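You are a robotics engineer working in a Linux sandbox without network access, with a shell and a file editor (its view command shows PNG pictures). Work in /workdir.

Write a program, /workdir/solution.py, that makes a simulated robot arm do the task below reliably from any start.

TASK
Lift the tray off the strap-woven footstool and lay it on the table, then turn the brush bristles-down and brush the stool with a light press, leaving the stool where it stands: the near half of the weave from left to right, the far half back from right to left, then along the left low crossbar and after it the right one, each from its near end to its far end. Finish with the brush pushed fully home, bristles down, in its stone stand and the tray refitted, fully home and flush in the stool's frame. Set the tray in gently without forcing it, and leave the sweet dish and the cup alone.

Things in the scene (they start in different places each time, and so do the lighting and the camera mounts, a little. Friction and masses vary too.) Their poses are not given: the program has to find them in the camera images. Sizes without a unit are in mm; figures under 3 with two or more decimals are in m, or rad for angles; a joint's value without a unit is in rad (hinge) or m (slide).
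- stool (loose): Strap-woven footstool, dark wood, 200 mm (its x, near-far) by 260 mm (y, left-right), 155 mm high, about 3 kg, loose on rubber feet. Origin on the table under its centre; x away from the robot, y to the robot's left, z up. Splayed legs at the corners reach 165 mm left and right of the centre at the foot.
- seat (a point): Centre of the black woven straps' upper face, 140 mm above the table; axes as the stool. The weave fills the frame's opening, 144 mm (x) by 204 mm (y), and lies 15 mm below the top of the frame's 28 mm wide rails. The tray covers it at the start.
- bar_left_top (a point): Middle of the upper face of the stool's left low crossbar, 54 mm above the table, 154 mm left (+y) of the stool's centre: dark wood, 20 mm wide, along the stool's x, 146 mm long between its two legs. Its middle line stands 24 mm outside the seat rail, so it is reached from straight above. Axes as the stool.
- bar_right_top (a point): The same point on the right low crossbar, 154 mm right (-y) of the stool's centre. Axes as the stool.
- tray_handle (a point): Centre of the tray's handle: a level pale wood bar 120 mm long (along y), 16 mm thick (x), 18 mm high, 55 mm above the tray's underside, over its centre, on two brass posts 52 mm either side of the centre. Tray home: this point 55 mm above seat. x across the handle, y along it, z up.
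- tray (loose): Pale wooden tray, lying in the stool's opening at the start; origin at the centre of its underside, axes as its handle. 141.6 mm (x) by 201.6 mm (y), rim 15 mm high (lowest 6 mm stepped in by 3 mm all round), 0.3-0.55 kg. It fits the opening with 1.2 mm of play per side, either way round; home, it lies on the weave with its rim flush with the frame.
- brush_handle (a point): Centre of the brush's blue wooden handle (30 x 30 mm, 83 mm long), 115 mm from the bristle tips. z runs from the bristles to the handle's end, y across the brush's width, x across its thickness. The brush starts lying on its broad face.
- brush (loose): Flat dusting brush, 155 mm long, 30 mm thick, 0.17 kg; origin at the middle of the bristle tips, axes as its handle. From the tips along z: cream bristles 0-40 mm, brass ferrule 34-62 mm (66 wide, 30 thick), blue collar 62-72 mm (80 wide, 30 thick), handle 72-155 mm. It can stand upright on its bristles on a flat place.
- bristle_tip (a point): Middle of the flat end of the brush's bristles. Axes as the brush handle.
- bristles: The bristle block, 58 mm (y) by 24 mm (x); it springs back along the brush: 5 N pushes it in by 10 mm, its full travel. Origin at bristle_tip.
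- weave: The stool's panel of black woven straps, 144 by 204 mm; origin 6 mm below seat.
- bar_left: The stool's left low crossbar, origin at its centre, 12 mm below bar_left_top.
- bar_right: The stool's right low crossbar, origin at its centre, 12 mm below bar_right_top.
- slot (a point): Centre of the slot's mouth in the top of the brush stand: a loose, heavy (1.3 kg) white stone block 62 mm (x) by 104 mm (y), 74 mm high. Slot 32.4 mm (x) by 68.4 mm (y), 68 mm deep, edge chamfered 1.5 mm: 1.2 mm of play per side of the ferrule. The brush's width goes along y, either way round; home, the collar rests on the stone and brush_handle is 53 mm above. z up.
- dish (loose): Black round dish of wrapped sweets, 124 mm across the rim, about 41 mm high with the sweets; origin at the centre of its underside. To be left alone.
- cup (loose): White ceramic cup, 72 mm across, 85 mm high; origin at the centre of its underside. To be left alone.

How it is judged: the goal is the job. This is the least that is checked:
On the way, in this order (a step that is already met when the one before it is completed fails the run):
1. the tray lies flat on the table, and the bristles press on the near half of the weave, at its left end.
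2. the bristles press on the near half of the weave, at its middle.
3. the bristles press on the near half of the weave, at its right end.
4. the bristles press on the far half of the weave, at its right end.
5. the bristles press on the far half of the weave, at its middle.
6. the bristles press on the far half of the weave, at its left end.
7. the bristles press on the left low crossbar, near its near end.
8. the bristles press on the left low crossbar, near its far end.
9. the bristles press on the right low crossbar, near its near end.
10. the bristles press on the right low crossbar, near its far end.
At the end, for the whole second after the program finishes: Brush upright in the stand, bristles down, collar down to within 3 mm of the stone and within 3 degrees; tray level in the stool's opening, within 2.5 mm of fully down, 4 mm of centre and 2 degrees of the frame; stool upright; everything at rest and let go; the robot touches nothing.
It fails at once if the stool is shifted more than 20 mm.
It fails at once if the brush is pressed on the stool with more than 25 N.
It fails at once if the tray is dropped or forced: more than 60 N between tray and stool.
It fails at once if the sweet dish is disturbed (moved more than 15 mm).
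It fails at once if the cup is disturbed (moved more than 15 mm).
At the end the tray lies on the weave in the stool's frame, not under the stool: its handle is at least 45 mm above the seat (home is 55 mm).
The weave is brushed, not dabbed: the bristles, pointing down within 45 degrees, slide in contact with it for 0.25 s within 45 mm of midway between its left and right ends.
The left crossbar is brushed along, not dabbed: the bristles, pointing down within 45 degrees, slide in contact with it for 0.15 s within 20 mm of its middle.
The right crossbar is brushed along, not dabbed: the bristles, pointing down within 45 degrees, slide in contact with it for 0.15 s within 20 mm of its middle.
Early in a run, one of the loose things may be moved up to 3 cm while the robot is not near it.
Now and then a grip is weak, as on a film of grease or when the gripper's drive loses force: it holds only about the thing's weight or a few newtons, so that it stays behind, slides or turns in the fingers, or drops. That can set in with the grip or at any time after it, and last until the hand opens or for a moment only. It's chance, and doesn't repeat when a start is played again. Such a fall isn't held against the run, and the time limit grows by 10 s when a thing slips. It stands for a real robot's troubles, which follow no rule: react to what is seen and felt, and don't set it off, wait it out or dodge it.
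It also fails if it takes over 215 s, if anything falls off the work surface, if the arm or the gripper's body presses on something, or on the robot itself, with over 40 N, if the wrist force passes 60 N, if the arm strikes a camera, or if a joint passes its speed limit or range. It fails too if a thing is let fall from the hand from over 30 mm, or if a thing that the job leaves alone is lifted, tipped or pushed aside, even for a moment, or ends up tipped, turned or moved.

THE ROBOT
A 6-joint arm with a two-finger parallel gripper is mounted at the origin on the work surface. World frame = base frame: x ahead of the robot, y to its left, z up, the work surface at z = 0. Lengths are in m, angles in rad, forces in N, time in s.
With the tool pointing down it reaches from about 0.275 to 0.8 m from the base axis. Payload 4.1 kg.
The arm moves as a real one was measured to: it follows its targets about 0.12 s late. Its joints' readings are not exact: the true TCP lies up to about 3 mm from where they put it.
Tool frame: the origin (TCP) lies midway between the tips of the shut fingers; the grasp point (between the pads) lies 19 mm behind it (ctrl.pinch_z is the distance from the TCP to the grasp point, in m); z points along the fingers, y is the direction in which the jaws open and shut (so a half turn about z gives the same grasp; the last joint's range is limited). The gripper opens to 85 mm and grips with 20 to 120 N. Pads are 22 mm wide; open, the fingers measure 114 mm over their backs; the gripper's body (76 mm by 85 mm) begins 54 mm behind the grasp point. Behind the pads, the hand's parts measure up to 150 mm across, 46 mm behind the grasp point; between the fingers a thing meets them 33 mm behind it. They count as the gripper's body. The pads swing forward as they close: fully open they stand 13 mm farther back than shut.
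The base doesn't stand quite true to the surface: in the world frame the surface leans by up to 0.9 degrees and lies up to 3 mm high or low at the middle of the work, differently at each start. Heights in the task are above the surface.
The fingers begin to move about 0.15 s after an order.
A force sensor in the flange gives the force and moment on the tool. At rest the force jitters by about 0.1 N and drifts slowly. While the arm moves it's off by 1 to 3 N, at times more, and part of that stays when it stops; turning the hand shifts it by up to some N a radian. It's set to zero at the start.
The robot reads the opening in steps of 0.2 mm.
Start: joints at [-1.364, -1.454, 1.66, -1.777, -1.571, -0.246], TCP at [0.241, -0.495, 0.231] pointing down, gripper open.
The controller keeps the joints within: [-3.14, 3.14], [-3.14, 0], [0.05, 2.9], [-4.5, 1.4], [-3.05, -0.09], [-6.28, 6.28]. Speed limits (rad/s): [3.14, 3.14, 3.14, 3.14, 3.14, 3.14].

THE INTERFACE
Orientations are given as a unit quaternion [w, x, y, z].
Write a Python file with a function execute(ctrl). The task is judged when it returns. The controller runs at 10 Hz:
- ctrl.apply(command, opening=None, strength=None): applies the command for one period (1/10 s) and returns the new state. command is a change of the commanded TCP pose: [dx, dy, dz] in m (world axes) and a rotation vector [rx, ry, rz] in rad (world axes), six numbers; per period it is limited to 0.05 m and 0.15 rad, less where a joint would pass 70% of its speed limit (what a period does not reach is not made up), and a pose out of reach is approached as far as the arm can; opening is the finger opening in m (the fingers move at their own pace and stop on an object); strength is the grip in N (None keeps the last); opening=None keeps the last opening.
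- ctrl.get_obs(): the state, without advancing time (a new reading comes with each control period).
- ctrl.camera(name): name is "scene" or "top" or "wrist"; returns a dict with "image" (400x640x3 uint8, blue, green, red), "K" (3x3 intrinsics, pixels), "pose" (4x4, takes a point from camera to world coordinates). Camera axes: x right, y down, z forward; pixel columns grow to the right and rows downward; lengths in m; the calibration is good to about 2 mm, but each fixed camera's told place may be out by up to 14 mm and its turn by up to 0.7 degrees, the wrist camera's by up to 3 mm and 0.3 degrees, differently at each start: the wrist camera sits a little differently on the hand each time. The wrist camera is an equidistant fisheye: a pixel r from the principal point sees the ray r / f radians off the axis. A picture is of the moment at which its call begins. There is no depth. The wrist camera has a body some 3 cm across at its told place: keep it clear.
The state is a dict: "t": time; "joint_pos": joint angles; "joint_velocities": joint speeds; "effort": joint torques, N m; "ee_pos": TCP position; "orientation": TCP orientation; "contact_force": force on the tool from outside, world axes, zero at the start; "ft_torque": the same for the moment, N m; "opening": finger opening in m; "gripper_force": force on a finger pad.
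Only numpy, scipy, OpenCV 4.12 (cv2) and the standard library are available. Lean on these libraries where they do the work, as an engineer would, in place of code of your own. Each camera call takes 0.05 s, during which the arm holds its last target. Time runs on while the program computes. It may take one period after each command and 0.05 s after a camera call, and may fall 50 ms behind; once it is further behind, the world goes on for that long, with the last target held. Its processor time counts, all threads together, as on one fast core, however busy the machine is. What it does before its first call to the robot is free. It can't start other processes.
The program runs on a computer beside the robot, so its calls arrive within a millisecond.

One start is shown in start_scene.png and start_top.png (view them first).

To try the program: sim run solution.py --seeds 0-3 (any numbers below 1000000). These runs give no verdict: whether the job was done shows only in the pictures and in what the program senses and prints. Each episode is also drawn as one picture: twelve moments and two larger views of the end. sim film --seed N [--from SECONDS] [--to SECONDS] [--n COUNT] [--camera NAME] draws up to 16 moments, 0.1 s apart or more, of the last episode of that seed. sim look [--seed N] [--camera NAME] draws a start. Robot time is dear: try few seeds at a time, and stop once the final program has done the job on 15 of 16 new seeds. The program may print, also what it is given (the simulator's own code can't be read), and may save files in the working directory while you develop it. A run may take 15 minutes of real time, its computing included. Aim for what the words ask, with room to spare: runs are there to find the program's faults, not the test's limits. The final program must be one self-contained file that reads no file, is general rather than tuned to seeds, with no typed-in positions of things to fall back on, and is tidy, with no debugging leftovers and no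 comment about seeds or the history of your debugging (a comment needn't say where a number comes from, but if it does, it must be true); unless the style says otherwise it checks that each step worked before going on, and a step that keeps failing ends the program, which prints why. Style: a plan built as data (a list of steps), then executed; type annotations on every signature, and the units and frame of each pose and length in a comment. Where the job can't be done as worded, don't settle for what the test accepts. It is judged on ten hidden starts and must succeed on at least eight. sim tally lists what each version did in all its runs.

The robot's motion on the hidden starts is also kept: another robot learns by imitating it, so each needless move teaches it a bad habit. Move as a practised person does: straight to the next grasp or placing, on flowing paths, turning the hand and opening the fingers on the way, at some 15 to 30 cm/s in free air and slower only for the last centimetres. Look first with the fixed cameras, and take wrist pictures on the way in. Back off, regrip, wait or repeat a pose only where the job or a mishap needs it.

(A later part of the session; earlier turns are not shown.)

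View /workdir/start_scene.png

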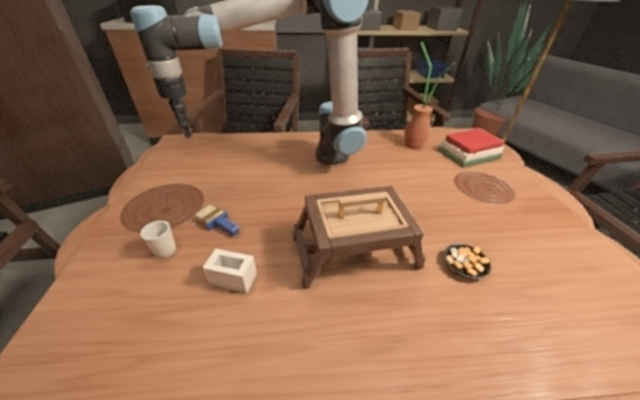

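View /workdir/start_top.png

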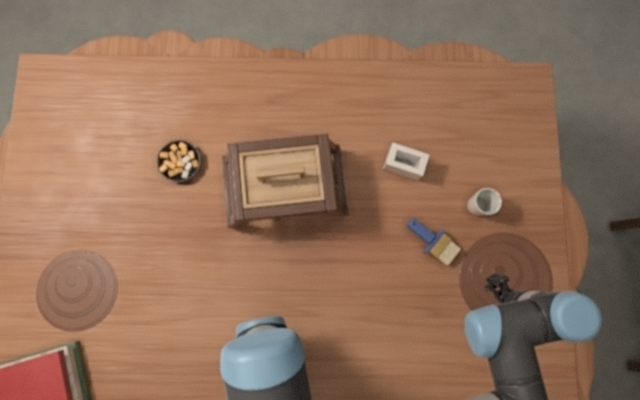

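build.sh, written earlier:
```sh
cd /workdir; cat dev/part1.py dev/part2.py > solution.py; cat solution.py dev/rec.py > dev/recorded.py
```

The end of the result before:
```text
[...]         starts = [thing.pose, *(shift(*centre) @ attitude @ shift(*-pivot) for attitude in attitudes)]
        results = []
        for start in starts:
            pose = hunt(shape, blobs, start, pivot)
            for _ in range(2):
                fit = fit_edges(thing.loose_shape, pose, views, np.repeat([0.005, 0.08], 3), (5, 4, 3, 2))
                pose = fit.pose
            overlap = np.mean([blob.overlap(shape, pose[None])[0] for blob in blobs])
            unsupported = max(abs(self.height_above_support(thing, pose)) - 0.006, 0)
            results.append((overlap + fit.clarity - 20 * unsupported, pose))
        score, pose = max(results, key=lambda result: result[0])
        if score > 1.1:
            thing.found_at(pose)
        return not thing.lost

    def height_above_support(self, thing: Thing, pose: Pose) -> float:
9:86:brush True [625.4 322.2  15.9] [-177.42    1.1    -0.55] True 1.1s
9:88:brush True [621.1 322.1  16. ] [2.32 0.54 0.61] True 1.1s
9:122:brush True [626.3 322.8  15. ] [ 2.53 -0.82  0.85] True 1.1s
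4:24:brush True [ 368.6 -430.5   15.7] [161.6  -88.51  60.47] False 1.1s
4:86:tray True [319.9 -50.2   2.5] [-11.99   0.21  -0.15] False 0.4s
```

```bash
cd /workdir && cat > dev/inj.sh <<'E'
# usage: inj.sh seed "[(name,nth,delay),...]"
sed "s/^_INJECT=\[\]/_INJECT=$2/" dev/recorded.py > dev/injected_$1.py
sim run dev/injected_$1.py --seeds $1 2>&1 | grep -v "^1 run"
E
sh dev/inj.sh 10 "[('free_spot',0,1.7),('brush_along',0,0.5),('touch_down',0,1.7)]"
```

```text
seed 10: stopped at 6.74 s: the force at the wrist passed 60 N (6.74 s, 0.27 s of it while the program computed)
  peaks (forces smoothed over 0.04 s; joint_speed as a share of its limit): {'wrist_N': 63.05, 'joint_speed': 0.27}
  printed:
    /workdir/runs/r012.pkl end t=6.7
seed 10 drawn, picture: /workdir/pics/film_33_10.png
```

```bash
cd /workdir && python3 dev/show.py 12 4 7 efo | cut -c1-120; python3 dev/show.py 11 9.9 12.5 o | cut -c1-40
```

View /workdir/pics/film_33_10.png

```text
4.07    [570.6 -30.  172.8] F[ 0.3  1.  -0.5] M[-0.02  0.01 -0.02] op32.1 g0
4.17    [570.6 -30.  171.9] F[0.2 0.9 0.1] M[-0.01  0.02 -0.01] op26.0 g0
4.27    [570.7 -30.  171.9] F[1.2 1.2 2.5] M[ 0.07  0.06 -0.07] op15.4 g49
4.27       p10 held SEATED_TRAY [ 0.3 -0.  33.2] [-90.   -0.2   0.1] 70 1.00
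4.27 > rise 0.035
4.42    [570.5 -30.  172.3] F[ 0.3  0.3 -4.4] M[-0.03 -0.04 -0.  ] op15.2 g49
4.52    [570.3 -29.9 175.4] F[-1.   0.2 -4. ] M[ 0.01  0.01 -0.01] op15.2 g49
4.62    [570.4 -29.9 182.1] F[ 0.6  0.2 -5.1] M[-0.02  0.   -0.02] op15.2 g49
4.62 > free_spot
4.62 > tray_home
4.62 > travel
4.72    [569.3 -30.1 190.7] F[ 1.3  0.6 -5.6] M[-0.   -0.13 -0.03] op15.2 g49
4.72       p11 held TRAY [ 0.2  0.1 33.1] [-90.   -0.3   0.1] 70 1.00
4.87    [562.5 -30.6 202.1] F[ 2.   2.  -4.4] M[ 0.01 -0.15 -0.04] op15.2 g49
4.97    [551.1 -31.7 209.3] F[ 1.7  1.3 -4.4] M[-0.02 -0.17 -0.05] op15.2 g49
5.07    [532.7 -33.3 215.9] F[ 2.1 -0.9 -4.4] M[-0.   -0.17 -0.01] op15.2 g49
5.17    [508.8 -35.4 221.1] F[-0.9  0.9 -4. ] M[-0.01 -0.03 -0.02] op15.2 g49
5.17       p12 held TRAY [ 0.2 -0.  33.2] [-90.   -0.4   0. ] 70 0.98
5.32    [479.  -37.9 225.2] F[ 3.1 -0.2 -3.7] M[ 0.   -0.24 -0.05] op15.2 g49
5.42    [456.1 -39.9 226.4] F[ 2.2  1.  -6.3] M[-0.01 -0.03 -0.07] op15.2 g49
5.52    [430.3 -42.1 226.8] F[ 0.9  1.7 -4.1] M[-0.02  0.01 -0.03] op15.2 g49
5.62    [404.  -44.3 227. ] F[-0.5  1.7 -3.9] M[ 0.    0.02 -0.01] op15.2 g49
5.62       p13 held TRAY [ 0.2 -0.2 33.1] [-90.   -0.3   0. ] 70 0.86
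5.77    [374.3 -46.7 226. ] F[ 1.1  1.4 -3.5] M[ 0.01 -0.14 -0.04] op15.2 g49
5.87    [356.8 -48.2 220.6] F[ 0.7  1.3 -4. ] M[-0.03  0.1  -0.05] op15.2 g49
5.97    [342.5 -49.3 209.1] F[-1.6  2.  -2.2] M[-0.03  0.16 -0.02] op15.2 g49
6.07    [334.3 -50.1 191.1] F[-1.8  1.  -2. ] M[-0.02  0.17 -0.02] op15.2 g49
6.07       p14 held TRAY [ 0.2 -0.2 33.2] [-90.   -0.3   0.1] 70 0.96
6.22    [330.8 -50.3 163.4] F[-0.8 -0.3 -2.9] M[-0.04 -0.01 -0.03] op15.2 g49
6.32    [330.8 -50.5 140.7] F[ 1.6 -0.  -5.1] M[-0.01  0.02 -0.01] op15.2 g49
6.32 INJECT free_spot
6.42    [330.6 -50.5 115.4] F[ 0.3  0.4 -5.5] M[ 0.01  0.03 -0.02] op15.2 g49
6.42 INJECT free_spot
6.52    [330.5 -50.4  93. ] F[ 1.   1.1 -0.4] M[-0.03  0.   -0.05] op20.2 g0
6.52 > distrust_grip the grip on the tray has gone weak
6.52       p15 held TRAY [ 0.2 -1.4 33.5] [-90.   -0.5   0.1] 70 0.00
6.52       p15 held TRAY [ 0.4  0.  41.3] [-90.   -0.5   0.1] 72 1.00
6.52 > distrust_grip the tray slips in the fingers
6.52 INJECT free_spot
6.67    [330.3 -50.3  71.6] F[ 0.2 -0.5  0.1] M[-0.01  0.   -0.  ] op21.0 g0
6.67 > lower 3.5
10.00    [537.1  49.6 173.8] F[-1.  1. -
10.10    [537.2  49.6 180.4] F[-1.   1.7
10.20    [536.2  49.1 189. ] F[ 0.4  1.7
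10.35    [530.2  45.5 200.5] F[ 0.9  2.2
10.45    [520.   39.6 207.6] F[ 0.5  1.7
10.55    [503.7  30.1 214.1] F[ 0.   2.2
10.65    [482.4  17.7 219.3] F[-0.4  1.9
10.80    [455.8   2.5 223.5] F[ 0.1  2.6
10.90    [435.5  -9.2 224.7] F[-1.   1.5
11.00    [412.6 -22.5 225.1] F[-0.7  2.5
11.10    [389.2 -36.  225.2] F[-0.7  1.7
11.25    [362.6 -51.  224.4] F[ 0.2  2.4
11.35    [346.3 -60.4 219.6] F[-0.5  0.2
11.45    [332.8 -68.1 208.8] F[-1.5  1.2
11.55    [324.7 -72.9 191.3] F[-1.2  1.1
11.70    [320.9 -75.1 164.1] F[-1.   0.9
11.80    [320.8 -75.4 140.9] F[-0.9  0.1
11.90    [320.6 -75.4 115.1] F[-1.5  1. 
12.00    [320.4 -75.3  92.1] F[-0.4  2.3
12.15    [320.1 -75.   70. ] F[-2.1  2.3
12.25    [320.1 -75.   58.3] F[-0.8  0.6
12.35    [320.  -75.   49.3] F[-0.7  2.2
12.45    [319.9 -74.9  43.1] F[-0.5  0.7
```

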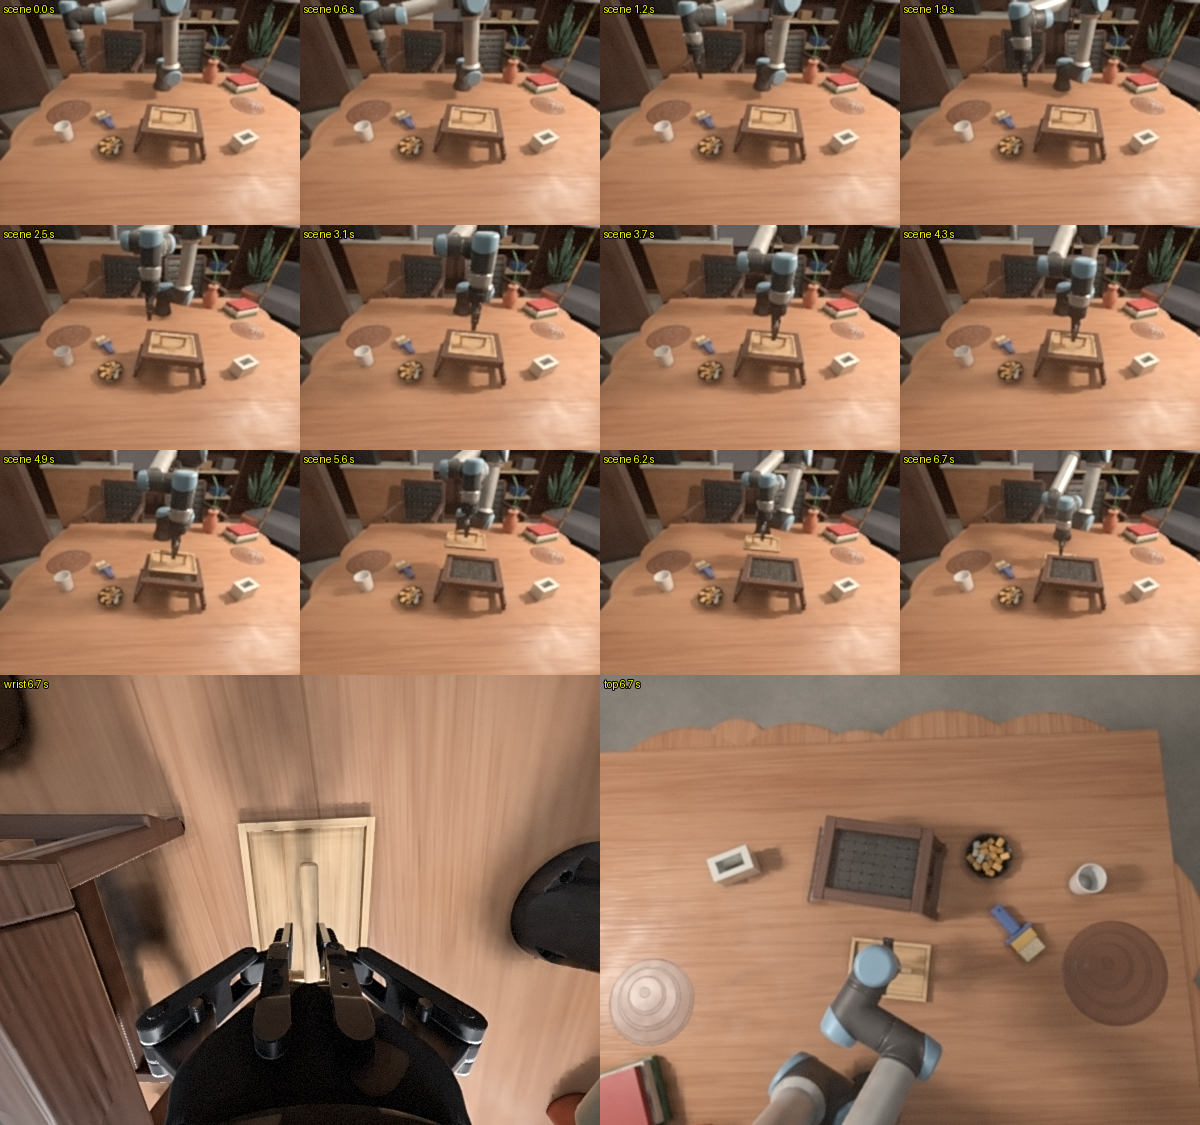

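```bash
cd /workdir && PYTHONPATH=dev python3 - <<'E'
from ed import F
f=F('dev/part2.py')
f.rep("""        self.arm.opening = self.width + 0.035
        self.arm.halt(self.arm.commanded)
""","""        self.arm.opening = self.width + 0.035
        self.arm.halt(self.arm.tcp)
""")
f.save()
f=F('dev/rec.py')
f.rep("for name,nth,delay in _INJECT:","for name,nth,delay,dur in _INJECT:")
f.rep("0<=t-ts[nth]-delay<0.25 and","t>=ts[nth]+delay and sum(e[2:]==('INJECT',name,nth) for e in _REC['ev'])<dur and")
f.rep("_ev('INJECT',name)","_ev('INJECT',name,nth)")
f.rep("_REC['obs'].append(","\n        if _INJECT and any(e[2]=='INJECT' and t-e[0]<.45 for e in _REC['ev'][-12:]):o=dict(o,gripper_force=50.)\n        _REC['obs'].append(")
f.save()
E
sh dev/build.sh; sh dev/inj.sh 10 "[('free_spot',0,1.3,2),('brush_along',0,0.5,2),('touch_down',0,1.7,3)]"
```

```text
seed 10: ran (62.43 s, 1.18 s of it while the program computed)
  peaks (forces smoothed over 0.04 s; joint_speed as a share of its limit): {'wrist_N': 8.16, 'joint_speed': 0.46}
  printed:
    6.5 s, lay the tray on the table: the tray has left the fingers
    13.8 s, brush the near half of the weave: the brush has left the fingers
    23.8 s, brush the near half of the weave: the brush slips in the fingers
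    24.1 s, brush the near half of the weave: the brush has left the fingers
    Done in 61.1 s.
    /workdir/runs/r013.pkl end t=61.1
seed 10 drawn, picture: /workdir/pics/film_34_10.png
```

```bash
cd /workdir && python3 dev/show.py 13 6 40 e | cut -c1-110 | grep -v "rise\|await\|> hold"; sim film --seed 10 --from 6 --to 36 --n 16 --camera top
```

```text
6.08 INJECT free_spot 0
6.53 > lose
6.53 ! lose Trouble('the tray has left the fingers')
6.53 > find_again tray
6.93 > travel
8.13 > travel
8.98 > locate tray
8.98 < locate True
8.98 > take_brush
8.98 > choose_brush_grasp
8.98 < choose_brush_grasp (array([[ 7.07106781e-01,  8.65956056e-17, -7.07106781e-01,        -5
8.98 > take brush 0.03 60.0
8.98 > approach brush
8.98 > travel
11.83 > close_on brush 0.03 60.0
12.73 > brush_along
12.73 > travel
13.33 INJECT brush_along 0
13.43 INJECT brush_along 0
13.78 > lose
13.78 ! lose Trouble('the brush has left the fingers')
13.78 ! travel Trouble('the brush has left the fingers')
13.78 ! brush_along Trouble('the brush has left the fingers')
13.78 > find_again brush
14.18 > travel
14.98 > travel
15.83 > locate brush
15.83 < locate True
15.83 > take_brush
15.83 > choose_brush_grasp
15.83 < choose_brush_grasp (array([[ 5.73576436e-01,  1.00317193e-16, -8.19152044e-01,        -7
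15.83 > take brush 0.03 60.0
15.83 > approach brush
15.83 > travel
18.27 > close_on brush 0.03 60.0
19.27 > brush_along
19.27 > travel
21.77 > touch_down 2.7
22.88 < touch_down (np.float64(0.0030603730469456764), array([ 0.52011435,  1.38586715, -
23.48 INJECT touch_down 0
23.57 INJECT touch_down 0
23.68 INJECT touch_down 0
23.77 > distrust_grip the brush slips in the fingers
23.77 ! distrust_grip Trouble('the brush slips in the fingers')
23.77 ! brush_along Trouble('the brush slips in the fingers')
23.77 > put_back brush
23.77 > regrip_brush
24.12 > lose
24.12 ! lose Trouble('the brush has left the fingers')
24.12 ! regrip_brush Trouble('the brush has left the fingers')
24.12 ! put_back Trouble('the brush has left the fingers')
24.12 ! hold Trouble('the brush has left the fingers')
24.12 > find_again brush
24.52 > travel
25.73 > travel
26.57 > locate brush
26.57 < locate True
26.57 > take_brush
26.57 > choose_brush_grasp
26.57 < choose_brush_grasp (array([[ 7.07106781e-01, -1.58333754e-16, -7.07106781e-01,        -1
26.57 > take brush 0.03 60.0
26.57 > approach brush
26.57 > travel
28.68 > close_on brush 0.03 60.0
29.68 > brush_along
29.68 > touch_down 2.7
30.93 < touch_down (np.float64(-0.0023493337202746154), array([ 0.6358622 ,  0.96186736, 
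32.73 > brush_along
32.73 > touch_down 2.7
34.08 < touch_down (np.float64(-0.00127981935413543), array([ 0.48977833,  0.93276884, -0
36.12 > brush_along
36.12 > travel
36.58 > touch_down 2.7
38.12 < touch_down (np.float64(0.00013350423900655717), array([ 1.05468625,  0.65269379, 
picture: /workdir/pics/part_0_10.png
```

View /workdir/pics/part_0_10.png

```bash
cd /workdir && python3 dev/show.py 13 28.6 33 o | cut -c1-70;  sh dev/inj.sh 11 "[('touch_down',2,2.0,3),('brush_along',4,0.9,2),('tray_home',2,1.1,2)]"
```

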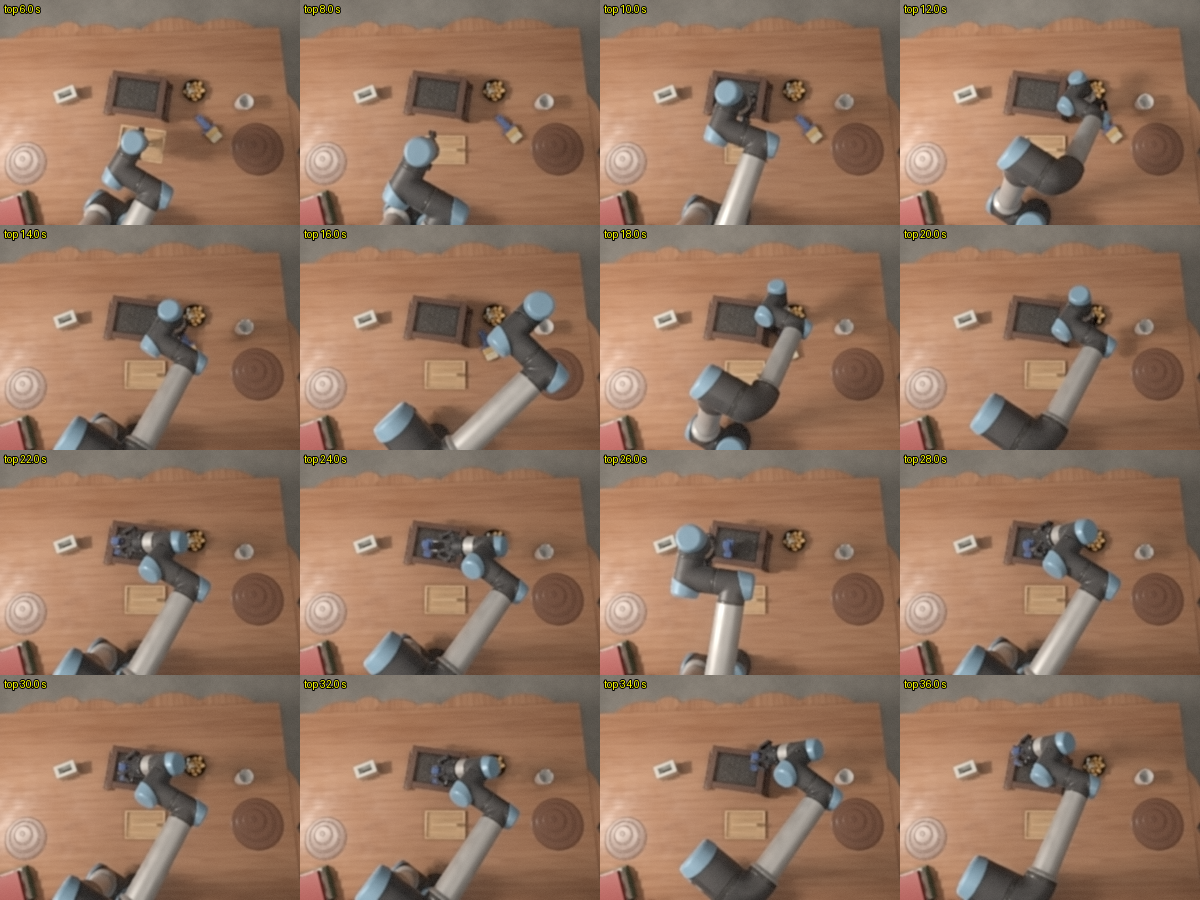

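```text
28.67    [541.3   3.1 260.5] F[0.4 1.3 0.4] M[-1.12  0.25 -0.01] op46.
28.77    [542.4   8.1 255.9] F[0.  0.6 1. ] M[-1.12  0.27  0.  ] op46.
28.87    [543.1  11.6 252.7] F[1.  1.4 0.6] M[-1.13  0.26 -0.02] op46.
28.97    [543.6  13.9 250.5] F[0.5 1.3 1.4] M[-1.12  0.27 -0.01] op46.
29.07    [543.9  15.1 249.5] F[0.5 0.9 0.3] M[-1.1   0.27 -0.02] op46.
29.17    [544.   15.5 249.2] F[0.3 0.7 0.9] M[-1.13  0.25 -0.  ] op40.
29.27    [544.   15.5 249.2] F[0.1 0.7 1.1] M[-1.11  0.26 -0.04] op29.
29.47    [544.   15.5 249.8] F[0.8 0.9 0.7] M[-1.21  0.2  -0.06] op29.
29.57    [543.9  15.5 253.2] F[-0.1  1.  -1.8] M[-1.47  0.33 -0.01] op
29.67    [543.9  15.5 260. ] F[-0.   1.2 -2.2] M[-1.45  0.31 -0.01] op
29.82    [544.1  16.3 270.6] F[-0.1  0.7 -0.7] M[-1.5   0.34 -0.02] op
29.92    [545.   20.7 277.3] F[ 0.1  0.6 -0.1] M[-1.43  0.34 -0.03] op
30.02    [546.5  29.6 281.1] F[-0.4  0.2  2. ] M[-1.4   0.33 -0.03] op
30.12    [548.5  42.1 280.4] F[1.1 0.7 0. ] M[-1.38  0.31 -0.02] op29.
30.27    [550.8  57.2 275.4] F[1.1 0.6 0.4] M[-1.43  0.32 -0.  ] op29.
30.37    [552.   64.6 270.7] F[ 0.6  1.  -0.8] M[-1.41  0.29 -0.01] op
30.47    [552.7  69.1 265.2] F[0. 2. 0.] M[-1.39  0.28 -0.03] op29.4 g
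30.57    [552.9  70.4 260. ] F[ 0.8  0.7 -0.8] M[-1.42  0.32  0.02] op
30.72    [552.9  70.7 255.2] F[-0.5  1.1  0.2] M[-1.44  0.28  0.01] op
30.82    [552.9  70.7 253.1] F[0.3 1.2 0.2] M[-1.42  0.3  -0.04] op29.
30.92    [552.9  70.7 252. ] F[0.1 1.6 0.7] M[-1.32  0.34  0.01] op29.
31.02    [552.8  70.1 251.6] F[0.7 1.8 1.1] M[-1.17  0.29 -0.02] op29.
31.17    [552.3  66.7 250.7] F[1.3 2.9 0.1] M[-1.08  0.26 -0.04] op29.
31.27    [551.2  61.  249.9] F[0.6 1.9 0.8] M[-1.01  0.21 -0.05] op29.
31.37    [549.6  51.8 249. ] F[2.1 3.2 1.1] M[-0.91  0.2  -0.05] op29.
31.47    [547.6  40.  248.3] F[-0.2  2.4  2.9] M[-0.91  0.2  -0.05] op
31.62    [545.   25.2 248. ] F[1.4 2.2 2.6] M[-0.81  0.22 -0.07] op29.
31.72    [543.   14.2 248. ] F[1.4 3.2 2.3] M[-0.83  0.21 -0.05] op29.
31.82    [540.8   1.7 247.9] F[0.2 2.1 1.8] M[-0.88  0.2  -0.06] op29.
31.92    [538.5 -11.1 247.9] F[0.7 1.5 2.4] M[-0.86  0.22 -0.07] op29.
32.07    [535.8 -26.  247.9] F[0.4 2.1 1.6] M[-0.81  0.19 -0.05] op29.
32.17    [533.8 -37.  247.9] F[-0.2  1.2  2. ] M[-0.86  0.21 -0.05] op
32.27    [531.6 -49.5 247.8] F[0.2 1.2 1.7] M[-0.87  0.22 -0.05] op29.
32.37    [529.3 -62.  247.8] F[-0.5  1.   0.7] M[-0.9   0.18 -0.04] op
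32.52    [526.9 -75.3 247.8] F[0.5 2.6 2.5] M[-0.87  0.24 -0.06] op29.
32.62    [525.6 -82.3 247.8] F[-0.1  1.4  1.5] M[-0.93  0.2  -0.05] op
32.72    [524.6 -87.5 248.7] F[0.5 1.7 0.9] M[-1.09  0.25 -0.04] op29.
32.82    [525.  -90.2 252.8] F[ 0.2  1.3 -1.2] M[-1.53  0.39  0.03] op
32.97    [530.2 -91.8 259.1] F[-0.1  0.6 -1.4] M[-1.49  0.39  0.08] op
seed 11: stopped at 50.57 s: the force at the wrist passed 60 N (50.57 s, 0.38 s of it while the program computed)
  peaks (forces smoothed over 0.04 s; joint_speed as a share of its limit): {'wrist_N': 63.38, 'joint_speed': 0.61}
  printed:
    36.5 s, put the brush in its stand: the hand bumped into something
    46.7 s, refit the tray: the tray has left the fingers
    /workdir/runs/r014.pkl end t=50.5
seed 11 drawn, picture: /workdir/pics/film_35_11.png
```

```bash
cd /workdir && python3 dev/show.py 14 19 51 e | cut -c1-110 | grep -v "rise\|await\|> hold\|tray_home"; python3 dev/show.py 14 35 37.5 fo | cut -c1-110;python3 dev/show.py 14 46 51 fo | cut -c1-110
```

View /workdir/pics/film_35_11.png

```text
19.35 > brush_along
19.35 > touch_down 2.7
20.70 < touch_down (np.float64(0.0006125219122351594), array([-0.88125032, -1.69984324, -
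22.75 > brush_along
22.75 > travel
23.20 > touch_down 2.7
24.75 < touch_down (np.float64(0.0003022435754976658), array([-1.40344631, -1.88946832, -
25.20 INJECT touch_down 2
25.30 INJECT touch_down 2
25.45 INJECT touch_down 2
26.80 > brush_along
26.80 > travel
28.15 > touch_down 2.7
29.70 < touch_down (np.float64(0.0014025747072448184), array([-1.6327751 , -1.20424351, -
31.75 > approach stand
31.75 > travel
34.20 > insert
34.20 > lower
36.10 < lower True
36.55 ! insert Trouble('the hand bumped into something')
36.55 > approach stand
36.55 > travel
37.60 > insert
37.60 > lower
40.60 < lower True
40.60 > let_go
40.60 > open_fingers
40.95 < open_fingers brush
41.35 > take_tray
41.35 > take tray 0.016 50.0
41.35 > approach tray
41.35 > travel
44.00 > close_on tray 0.016 50.0
45.00 > travel
46.60 > insert
46.60 > lower
46.70 > lose
46.70 ! lose Trouble('the tray has left the fingers')
46.70 ! lower Trouble('the tray has left the fingers')
46.70 ! insert Trouble('the tray has left the fingers')
46.70 > find_again tray
47.10 > travel
48.00 > travel
48.85 > locate tray
48.85 < locate True
48.85 > take_tray
48.85 > take tray 0.016 50.0
48.85 > approach tray
48.85 > travel
35.10    [619.8 308.3 168.5] F[-2.8  1.8 -2.8] M[-0.32  1.64 -0.05] op28.9 g63
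35.20    [619.8 308.4 164. ] F[-3.7  2.1 -3.9] M[-0.33  1.64 -0.05] op28.9 g63
35.20       p80 held PRESSED_BRUSH [ -3.2   0.5 116.6] [ 0.3 52.   0.3] 188 0.88
35.35    [619.8 308.4 159.2] F[-3.1  1.  -3.8] M[-0.3   1.63 -0.01] op28.9 g63
35.45    [619.8 308.4 156.4] F[-3.5  1.2 -4.4] M[-0.31  1.65 -0.02] op28.9 g63
35.55    [619.8 308.4 153.9] F[-3.6  2.2 -3.6] M[-0.31  1.66 -0.05] op28.9 g63
35.65    [619.8 308.4 152.2] F[-3.2  2.2 -4. ] M[-0.32  1.66 -0.04] op28.9 g63
35.65       p81 held PRESSED_BRUSH [ -3.1   0.5 116.5] [ 0.3 53.3  0.3] 188 0.88
35.80    [619.8 308.4 151. ] F[-3.4  1.5 -3.2] M[-0.31  1.64 -0.03] op28.9 g63
35.90    [619.8 308.4 150.2] F[-3.1  1.8 -3.2] M[-0.3   1.62 -0.03] op28.9 g63
36.00    [619.9 308.4 149.8] F[-4.1  0.8  2. ] M[-0.03  0.76 -0.08] op28.9 g64
36.10    [620.3 308.6 149.4] F[-5.3  0.1 11.5] M[ 0.46 -0.93 -0.06] op28.9 g64
36.10       p82 held PRESSED_BRUSH [ -3.3   0.6 116.6] [ 0.3 52.6  0.3] 162 0.85
36.25    [620.7 308.7 149.4] F[-5.8  0.6 12.1] M[ 0.43 -0.94 -0.03] op28.9 g65
36.35    [620.3 308.6 149.9] F[-3.   1.6 -1.1] M[-0.09  1.03 -0.04] op28.9 g63
36.45    [619.9 308.4 150.1] F[-3.3  1.4 -3.3] M[-0.25  1.49 -0.05] op28.9 g63
36.55    [619.7 308.4 150. ] F[-3.3  1.6 -3.4] M[-0.28  1.54 -0.05] op28.9 g63
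36.55       p83 held PRESSED_BRUSH [ -3.4   0.5 116.5] [ 0.3 52.6  0.3] 162 0.85
36.70    [619.6 308.3 151. ] F[-3.5  0.9 -4.5] M[-0.34  1.75 -0.05] op28.9 g63
36.70       p83 STAND [617.4 305.   -6.8] [13.46 -0.18 -0.03] 129 0.55
36.70       p83 STAND [617.2 304.7  -7.7] [12.25 -0.1  -0.  ] 134 0.56
36.70       p83 STAND [617.  305.2  -5.6] [13.47 -0.07 -0.05] 118 0.35
36.70       p83 STAND [607.2 303.1  -5.8] [13.24 -0.02  0.02] 134 0.20
36.80    [619.6 308.3 157.5] F[-2.9 -0.6 -5.7] M[-0.33  1.75 -0.04] op28.9 g63
36.90    [619.8 308.3 170.9] F[-3.7  0.8 -5.7] M[-0.32  1.76 -0.05] op28.9 g63
37.00    [620.  308.4 190.3] F[-4.9  0.6 -5.1] M[-0.31  1.65 -0.03] op28.9 g63
37.00       p84 held PRESSED_BRUSH [ -3.3   0.5 116.6] [ 0.3 52.1  0.3] 188 0.90
37.15    [619.9 308.4 214.1] F[-3.   1.  -3.8] M[-0.32  1.69 -0.02] op28.9 g63
37.15       p84 STAND [615.2 305.5  -3.9] [13.52 -0.02  0.  ] 109 0.67
37.15       p84 STAND [615.2 305.5  -3.9] [13.52 -0.02  0.  ] 107 0.70
37.25    [619.9 308.4 225.4] F[-3.6  1.7 -2.7] M[-0.3   1.52 -0.04] op28.9 g63
37.35    [619.8 308.2 230.6] F[-3.3  1.7 -2.3] M[-0.27  1.47 -0.02] op28.9 g63
37.45    [619.5 307.9 227.6] F[-3.   1.9 -2.6] M[-0.3   1.57 -0.02] op28.9 g63
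37.45       p85 held PRESSED_BRUSH [ -3.2   0.5 116.6] [ 0.3 52.2  0.3] 188 0.90
46.05    [341.5  85.4 208.6] F[-2.7  2.  -4.5] M[ 0.14  0.34 -0.01] op15.4 g49
46.15    [360.6  76.8 211.8] F[-0.2  0.6 -3.1] M[ 0.06  0.12 -0.02] op15.4 g49
46.25    [384.5  65.8 212.7] F[-1.9  0.2 -2.7] M[ 0.01  0.01 -0.02] op15.4 g50
46.35    [409.7  54.2 213. ] F[-1.2 -0.1  1.3] M[ 0.01 -0.02 -0.02] op20.2 g50
46.35       p105 held TRAY [ 0.1 -0.5 34.8] [-90.   0.   0.] 70 0.76
46.50    [439.1  40.5 212.8] F[-1.6  1.4 -0. ] M[0.06 0.15 0.  ] op21.0 g50
46.60    [461.1  30.5 213.3] F[-1.5  1.1  0.8] M[ 0.02  0.04 -0.  ] op15.2 g50
46.70    [484.7  19.6 213. ] F[-0.2  0.7  0.8] M[-0.04 -0.08 -0.01] op1.0 g50
46.80    [497.4  13.5 212.2] F[ 2.2 -1.6 -0.5] M[-0.25 -0.52 -0.01] op0.0 g0
46.90    [488.9  17.6 216.4] F[-3.1  0.9 -1. ] M[0.06 0.14 0.01] op6.0 g0
47.00    [485.4  19.3 224.2] F[-1.1 -0.1 -0.8] M[ 0.03  0.04 -0.  ] op20.7 g0
47.10    [484.8  19.6 234.7] F[-1.6  0.1 -0.4] M[ 0.    0.01 -0.03] op35.7 g0
47.20    [483.9  20.2 246.5] F[ 0.5  0.7 -0.4] M[-0.03 -0.04  0.  ] op50.1 g0
47.30    [479.2  23.7 258. ] F[-0.4 -0.4 -0.1] M[-0.05 -0.06 -0.02] op51.1 g0
47.40    [469.6  30.7 268.6] F[-1.1 -0.9  0.2] M[-0.05 -0.08 -0.01] op51.1 g0
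47.50    [455.1  41.3 278.6] F[-0.9  2.4  0.6] M[-0.06 -0.08 -0.01] op51.1 g0
47.60    [436.5  55.  289.5] F[-0.5  0.5 -0.4] M[-0.01 -0.01  0.01] op51.1 g0
47.70    [416.8  69.5 300.6] F[-0.1  0.9  1.3] M[-0.01 -0.   -0.02] op51.1 g0
47.80    [396.7  84.2 311.5] F[-0.8  0.6 -0.6] M[-0.01  0.    0.01] op51.1 g0
47.90    [377.5  98.1 322.1] F[-0.2  1.2 -0.4] M[ 0.04  0.06 -0.01] op51.1 g0
48.00    [362.1 109.2 330.4] F[-0.5  1.4  0.9] M[ 0.05  0.1  -0.  ] op51.1 g0
48.15    [350.7 117.8 337.2] F[-1.4  0.6 -0.8] M[ 0.02  0.09 -0.02] op51.1 g0
48.25    [352.7 119.3 339.5] F[-2.3  0.9  0.8] M[ 0.07  0.16 -0.01] op51.1 g0
48.35    [363.7 117.2 340.2] F[-2.3 -0.3  1.3] M[ 0.03  0.11 -0.01] op51.1 g0
48.45    [382.2 112.8 340.4] F[-2.4  0.2 -0.5] M[ 0.04  0.1  -0.01] op51.1 g0
48.55    [406.1 106.9 340.5] F[-1.1  0.2 -0.9] M[ 0.    0.02 -0.02] op51.1 g0
48.65    [431.7 100.7 340.5] F[-1.2  0.7  1.7] M[ 0.   -0.01 -0.01] op51.1 g0
48.75    [456.4  94.5 340.3] F[-0.7 -1.5  0.8] M[-0.03 -0.09 -0.02] op51.1 g0
48.85    [476.2  89.6 340.1] F[-0.7 -0.9 -0.5] M[-0.02 -0.11 -0.04] op51.1 g0
48.85       p107 TRAY [394.5   7.9  96.3] [  7.22   4.01 -15.47] 167 0.13
48.85       p107 TRAY [394.9   6.   95.9] [  7.19   3.92 -16.86] 178 0.11
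48.85       p107 TRAY [373.7   8.8  30.3] [ 7.7  34.86 -2.13] 192 0.95
48.85       p107 TRAY [373.5   8.5  30.2] [ 8.17 35.17 -0.91] 199 0.95
48.85       p107 TRAY [376.2   9.3  28.5] [-171.56  -38.84    0.23] 197 0.79
48.85       p107 TRAY [376.3   9.1  27.2] [-171.28  -38.74   -0.21] 198 0.88
49.18    [493.6  85.  340.8] F[-1.3  0.5 -0.7] M[ 0.04  0.08 -0.01] op51.1 g0
49.33    [496.3  81.8 345.3] F[-1.3  1.3  0.3] M[ 0.06 -0.09 -0.02] op46.0 g0
49.33       p108 TRAY [375.9   8.8  29.9] [ 6.48 34.96 -1.06] 79 0.50
49.43    [491.3  76.  349.4] F[-0.1  0.4  0.3] M[ 0.06 -0.12  0.01] op46.0 g0
49.53    [482.   66.1 353.3] F[-1.  -0.6  1.7] M[-0.01 -0.09 -0.02] op46.0 g0
49.63    [471.2  54.7 351.5] F[-1.7  0.4  2.1] M[-0.03 -0.17 -0.03] op46.0 g0
49.78    [459.3  42.3 338.6] F[-0.3 -0.4  1.9] M[-0.01 -0.25 -0.01] op46.0 g0
49.78       p109 TRAY [370.9   7.6  31.5] [ 7.38 34.79 -0.89] 77 0.68
49.88    [454.   36.6 321.4] F[0.5 0.2 1.7] M[-0.08 -0.29  0.02] op46.0 g0
49.98    [450.2  33.1 297.2] F[ 0.2 -0.4 -0.2] M[-0.05 -0.42  0.  ] op46.0 g0
50.08    [447.2  30.4 270.8] F[ 1.7 -0.6  0.8] M[-0.02 -0.51  0.01] op46.0 g0
50.23    [443.5  27.6 239.7] F[1.7 0.  1.7] M[-0.   -0.56 -0.  ] op46.0 g0
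50.23       p110 TRAY [371.9   8.8  29.9] [ 8.19 35.26 -1.01] 72 0.97
50.33    [441.2  25.5 216.6] F[ 0.8 -1.8  2.7] M[ 0.02 -0.64  0.03] op46.0 g0
50.43    [439.   23.7 190. ] F[ 1.2 -0.6  1.6] M[ 0.05 -0.76 -0.  ] op46.0 g0
50.53    [436.6  22.  163.2] F[3.  0.1 1.9] M[ 0.1  -0.89  0.02] op46.0 g0
```

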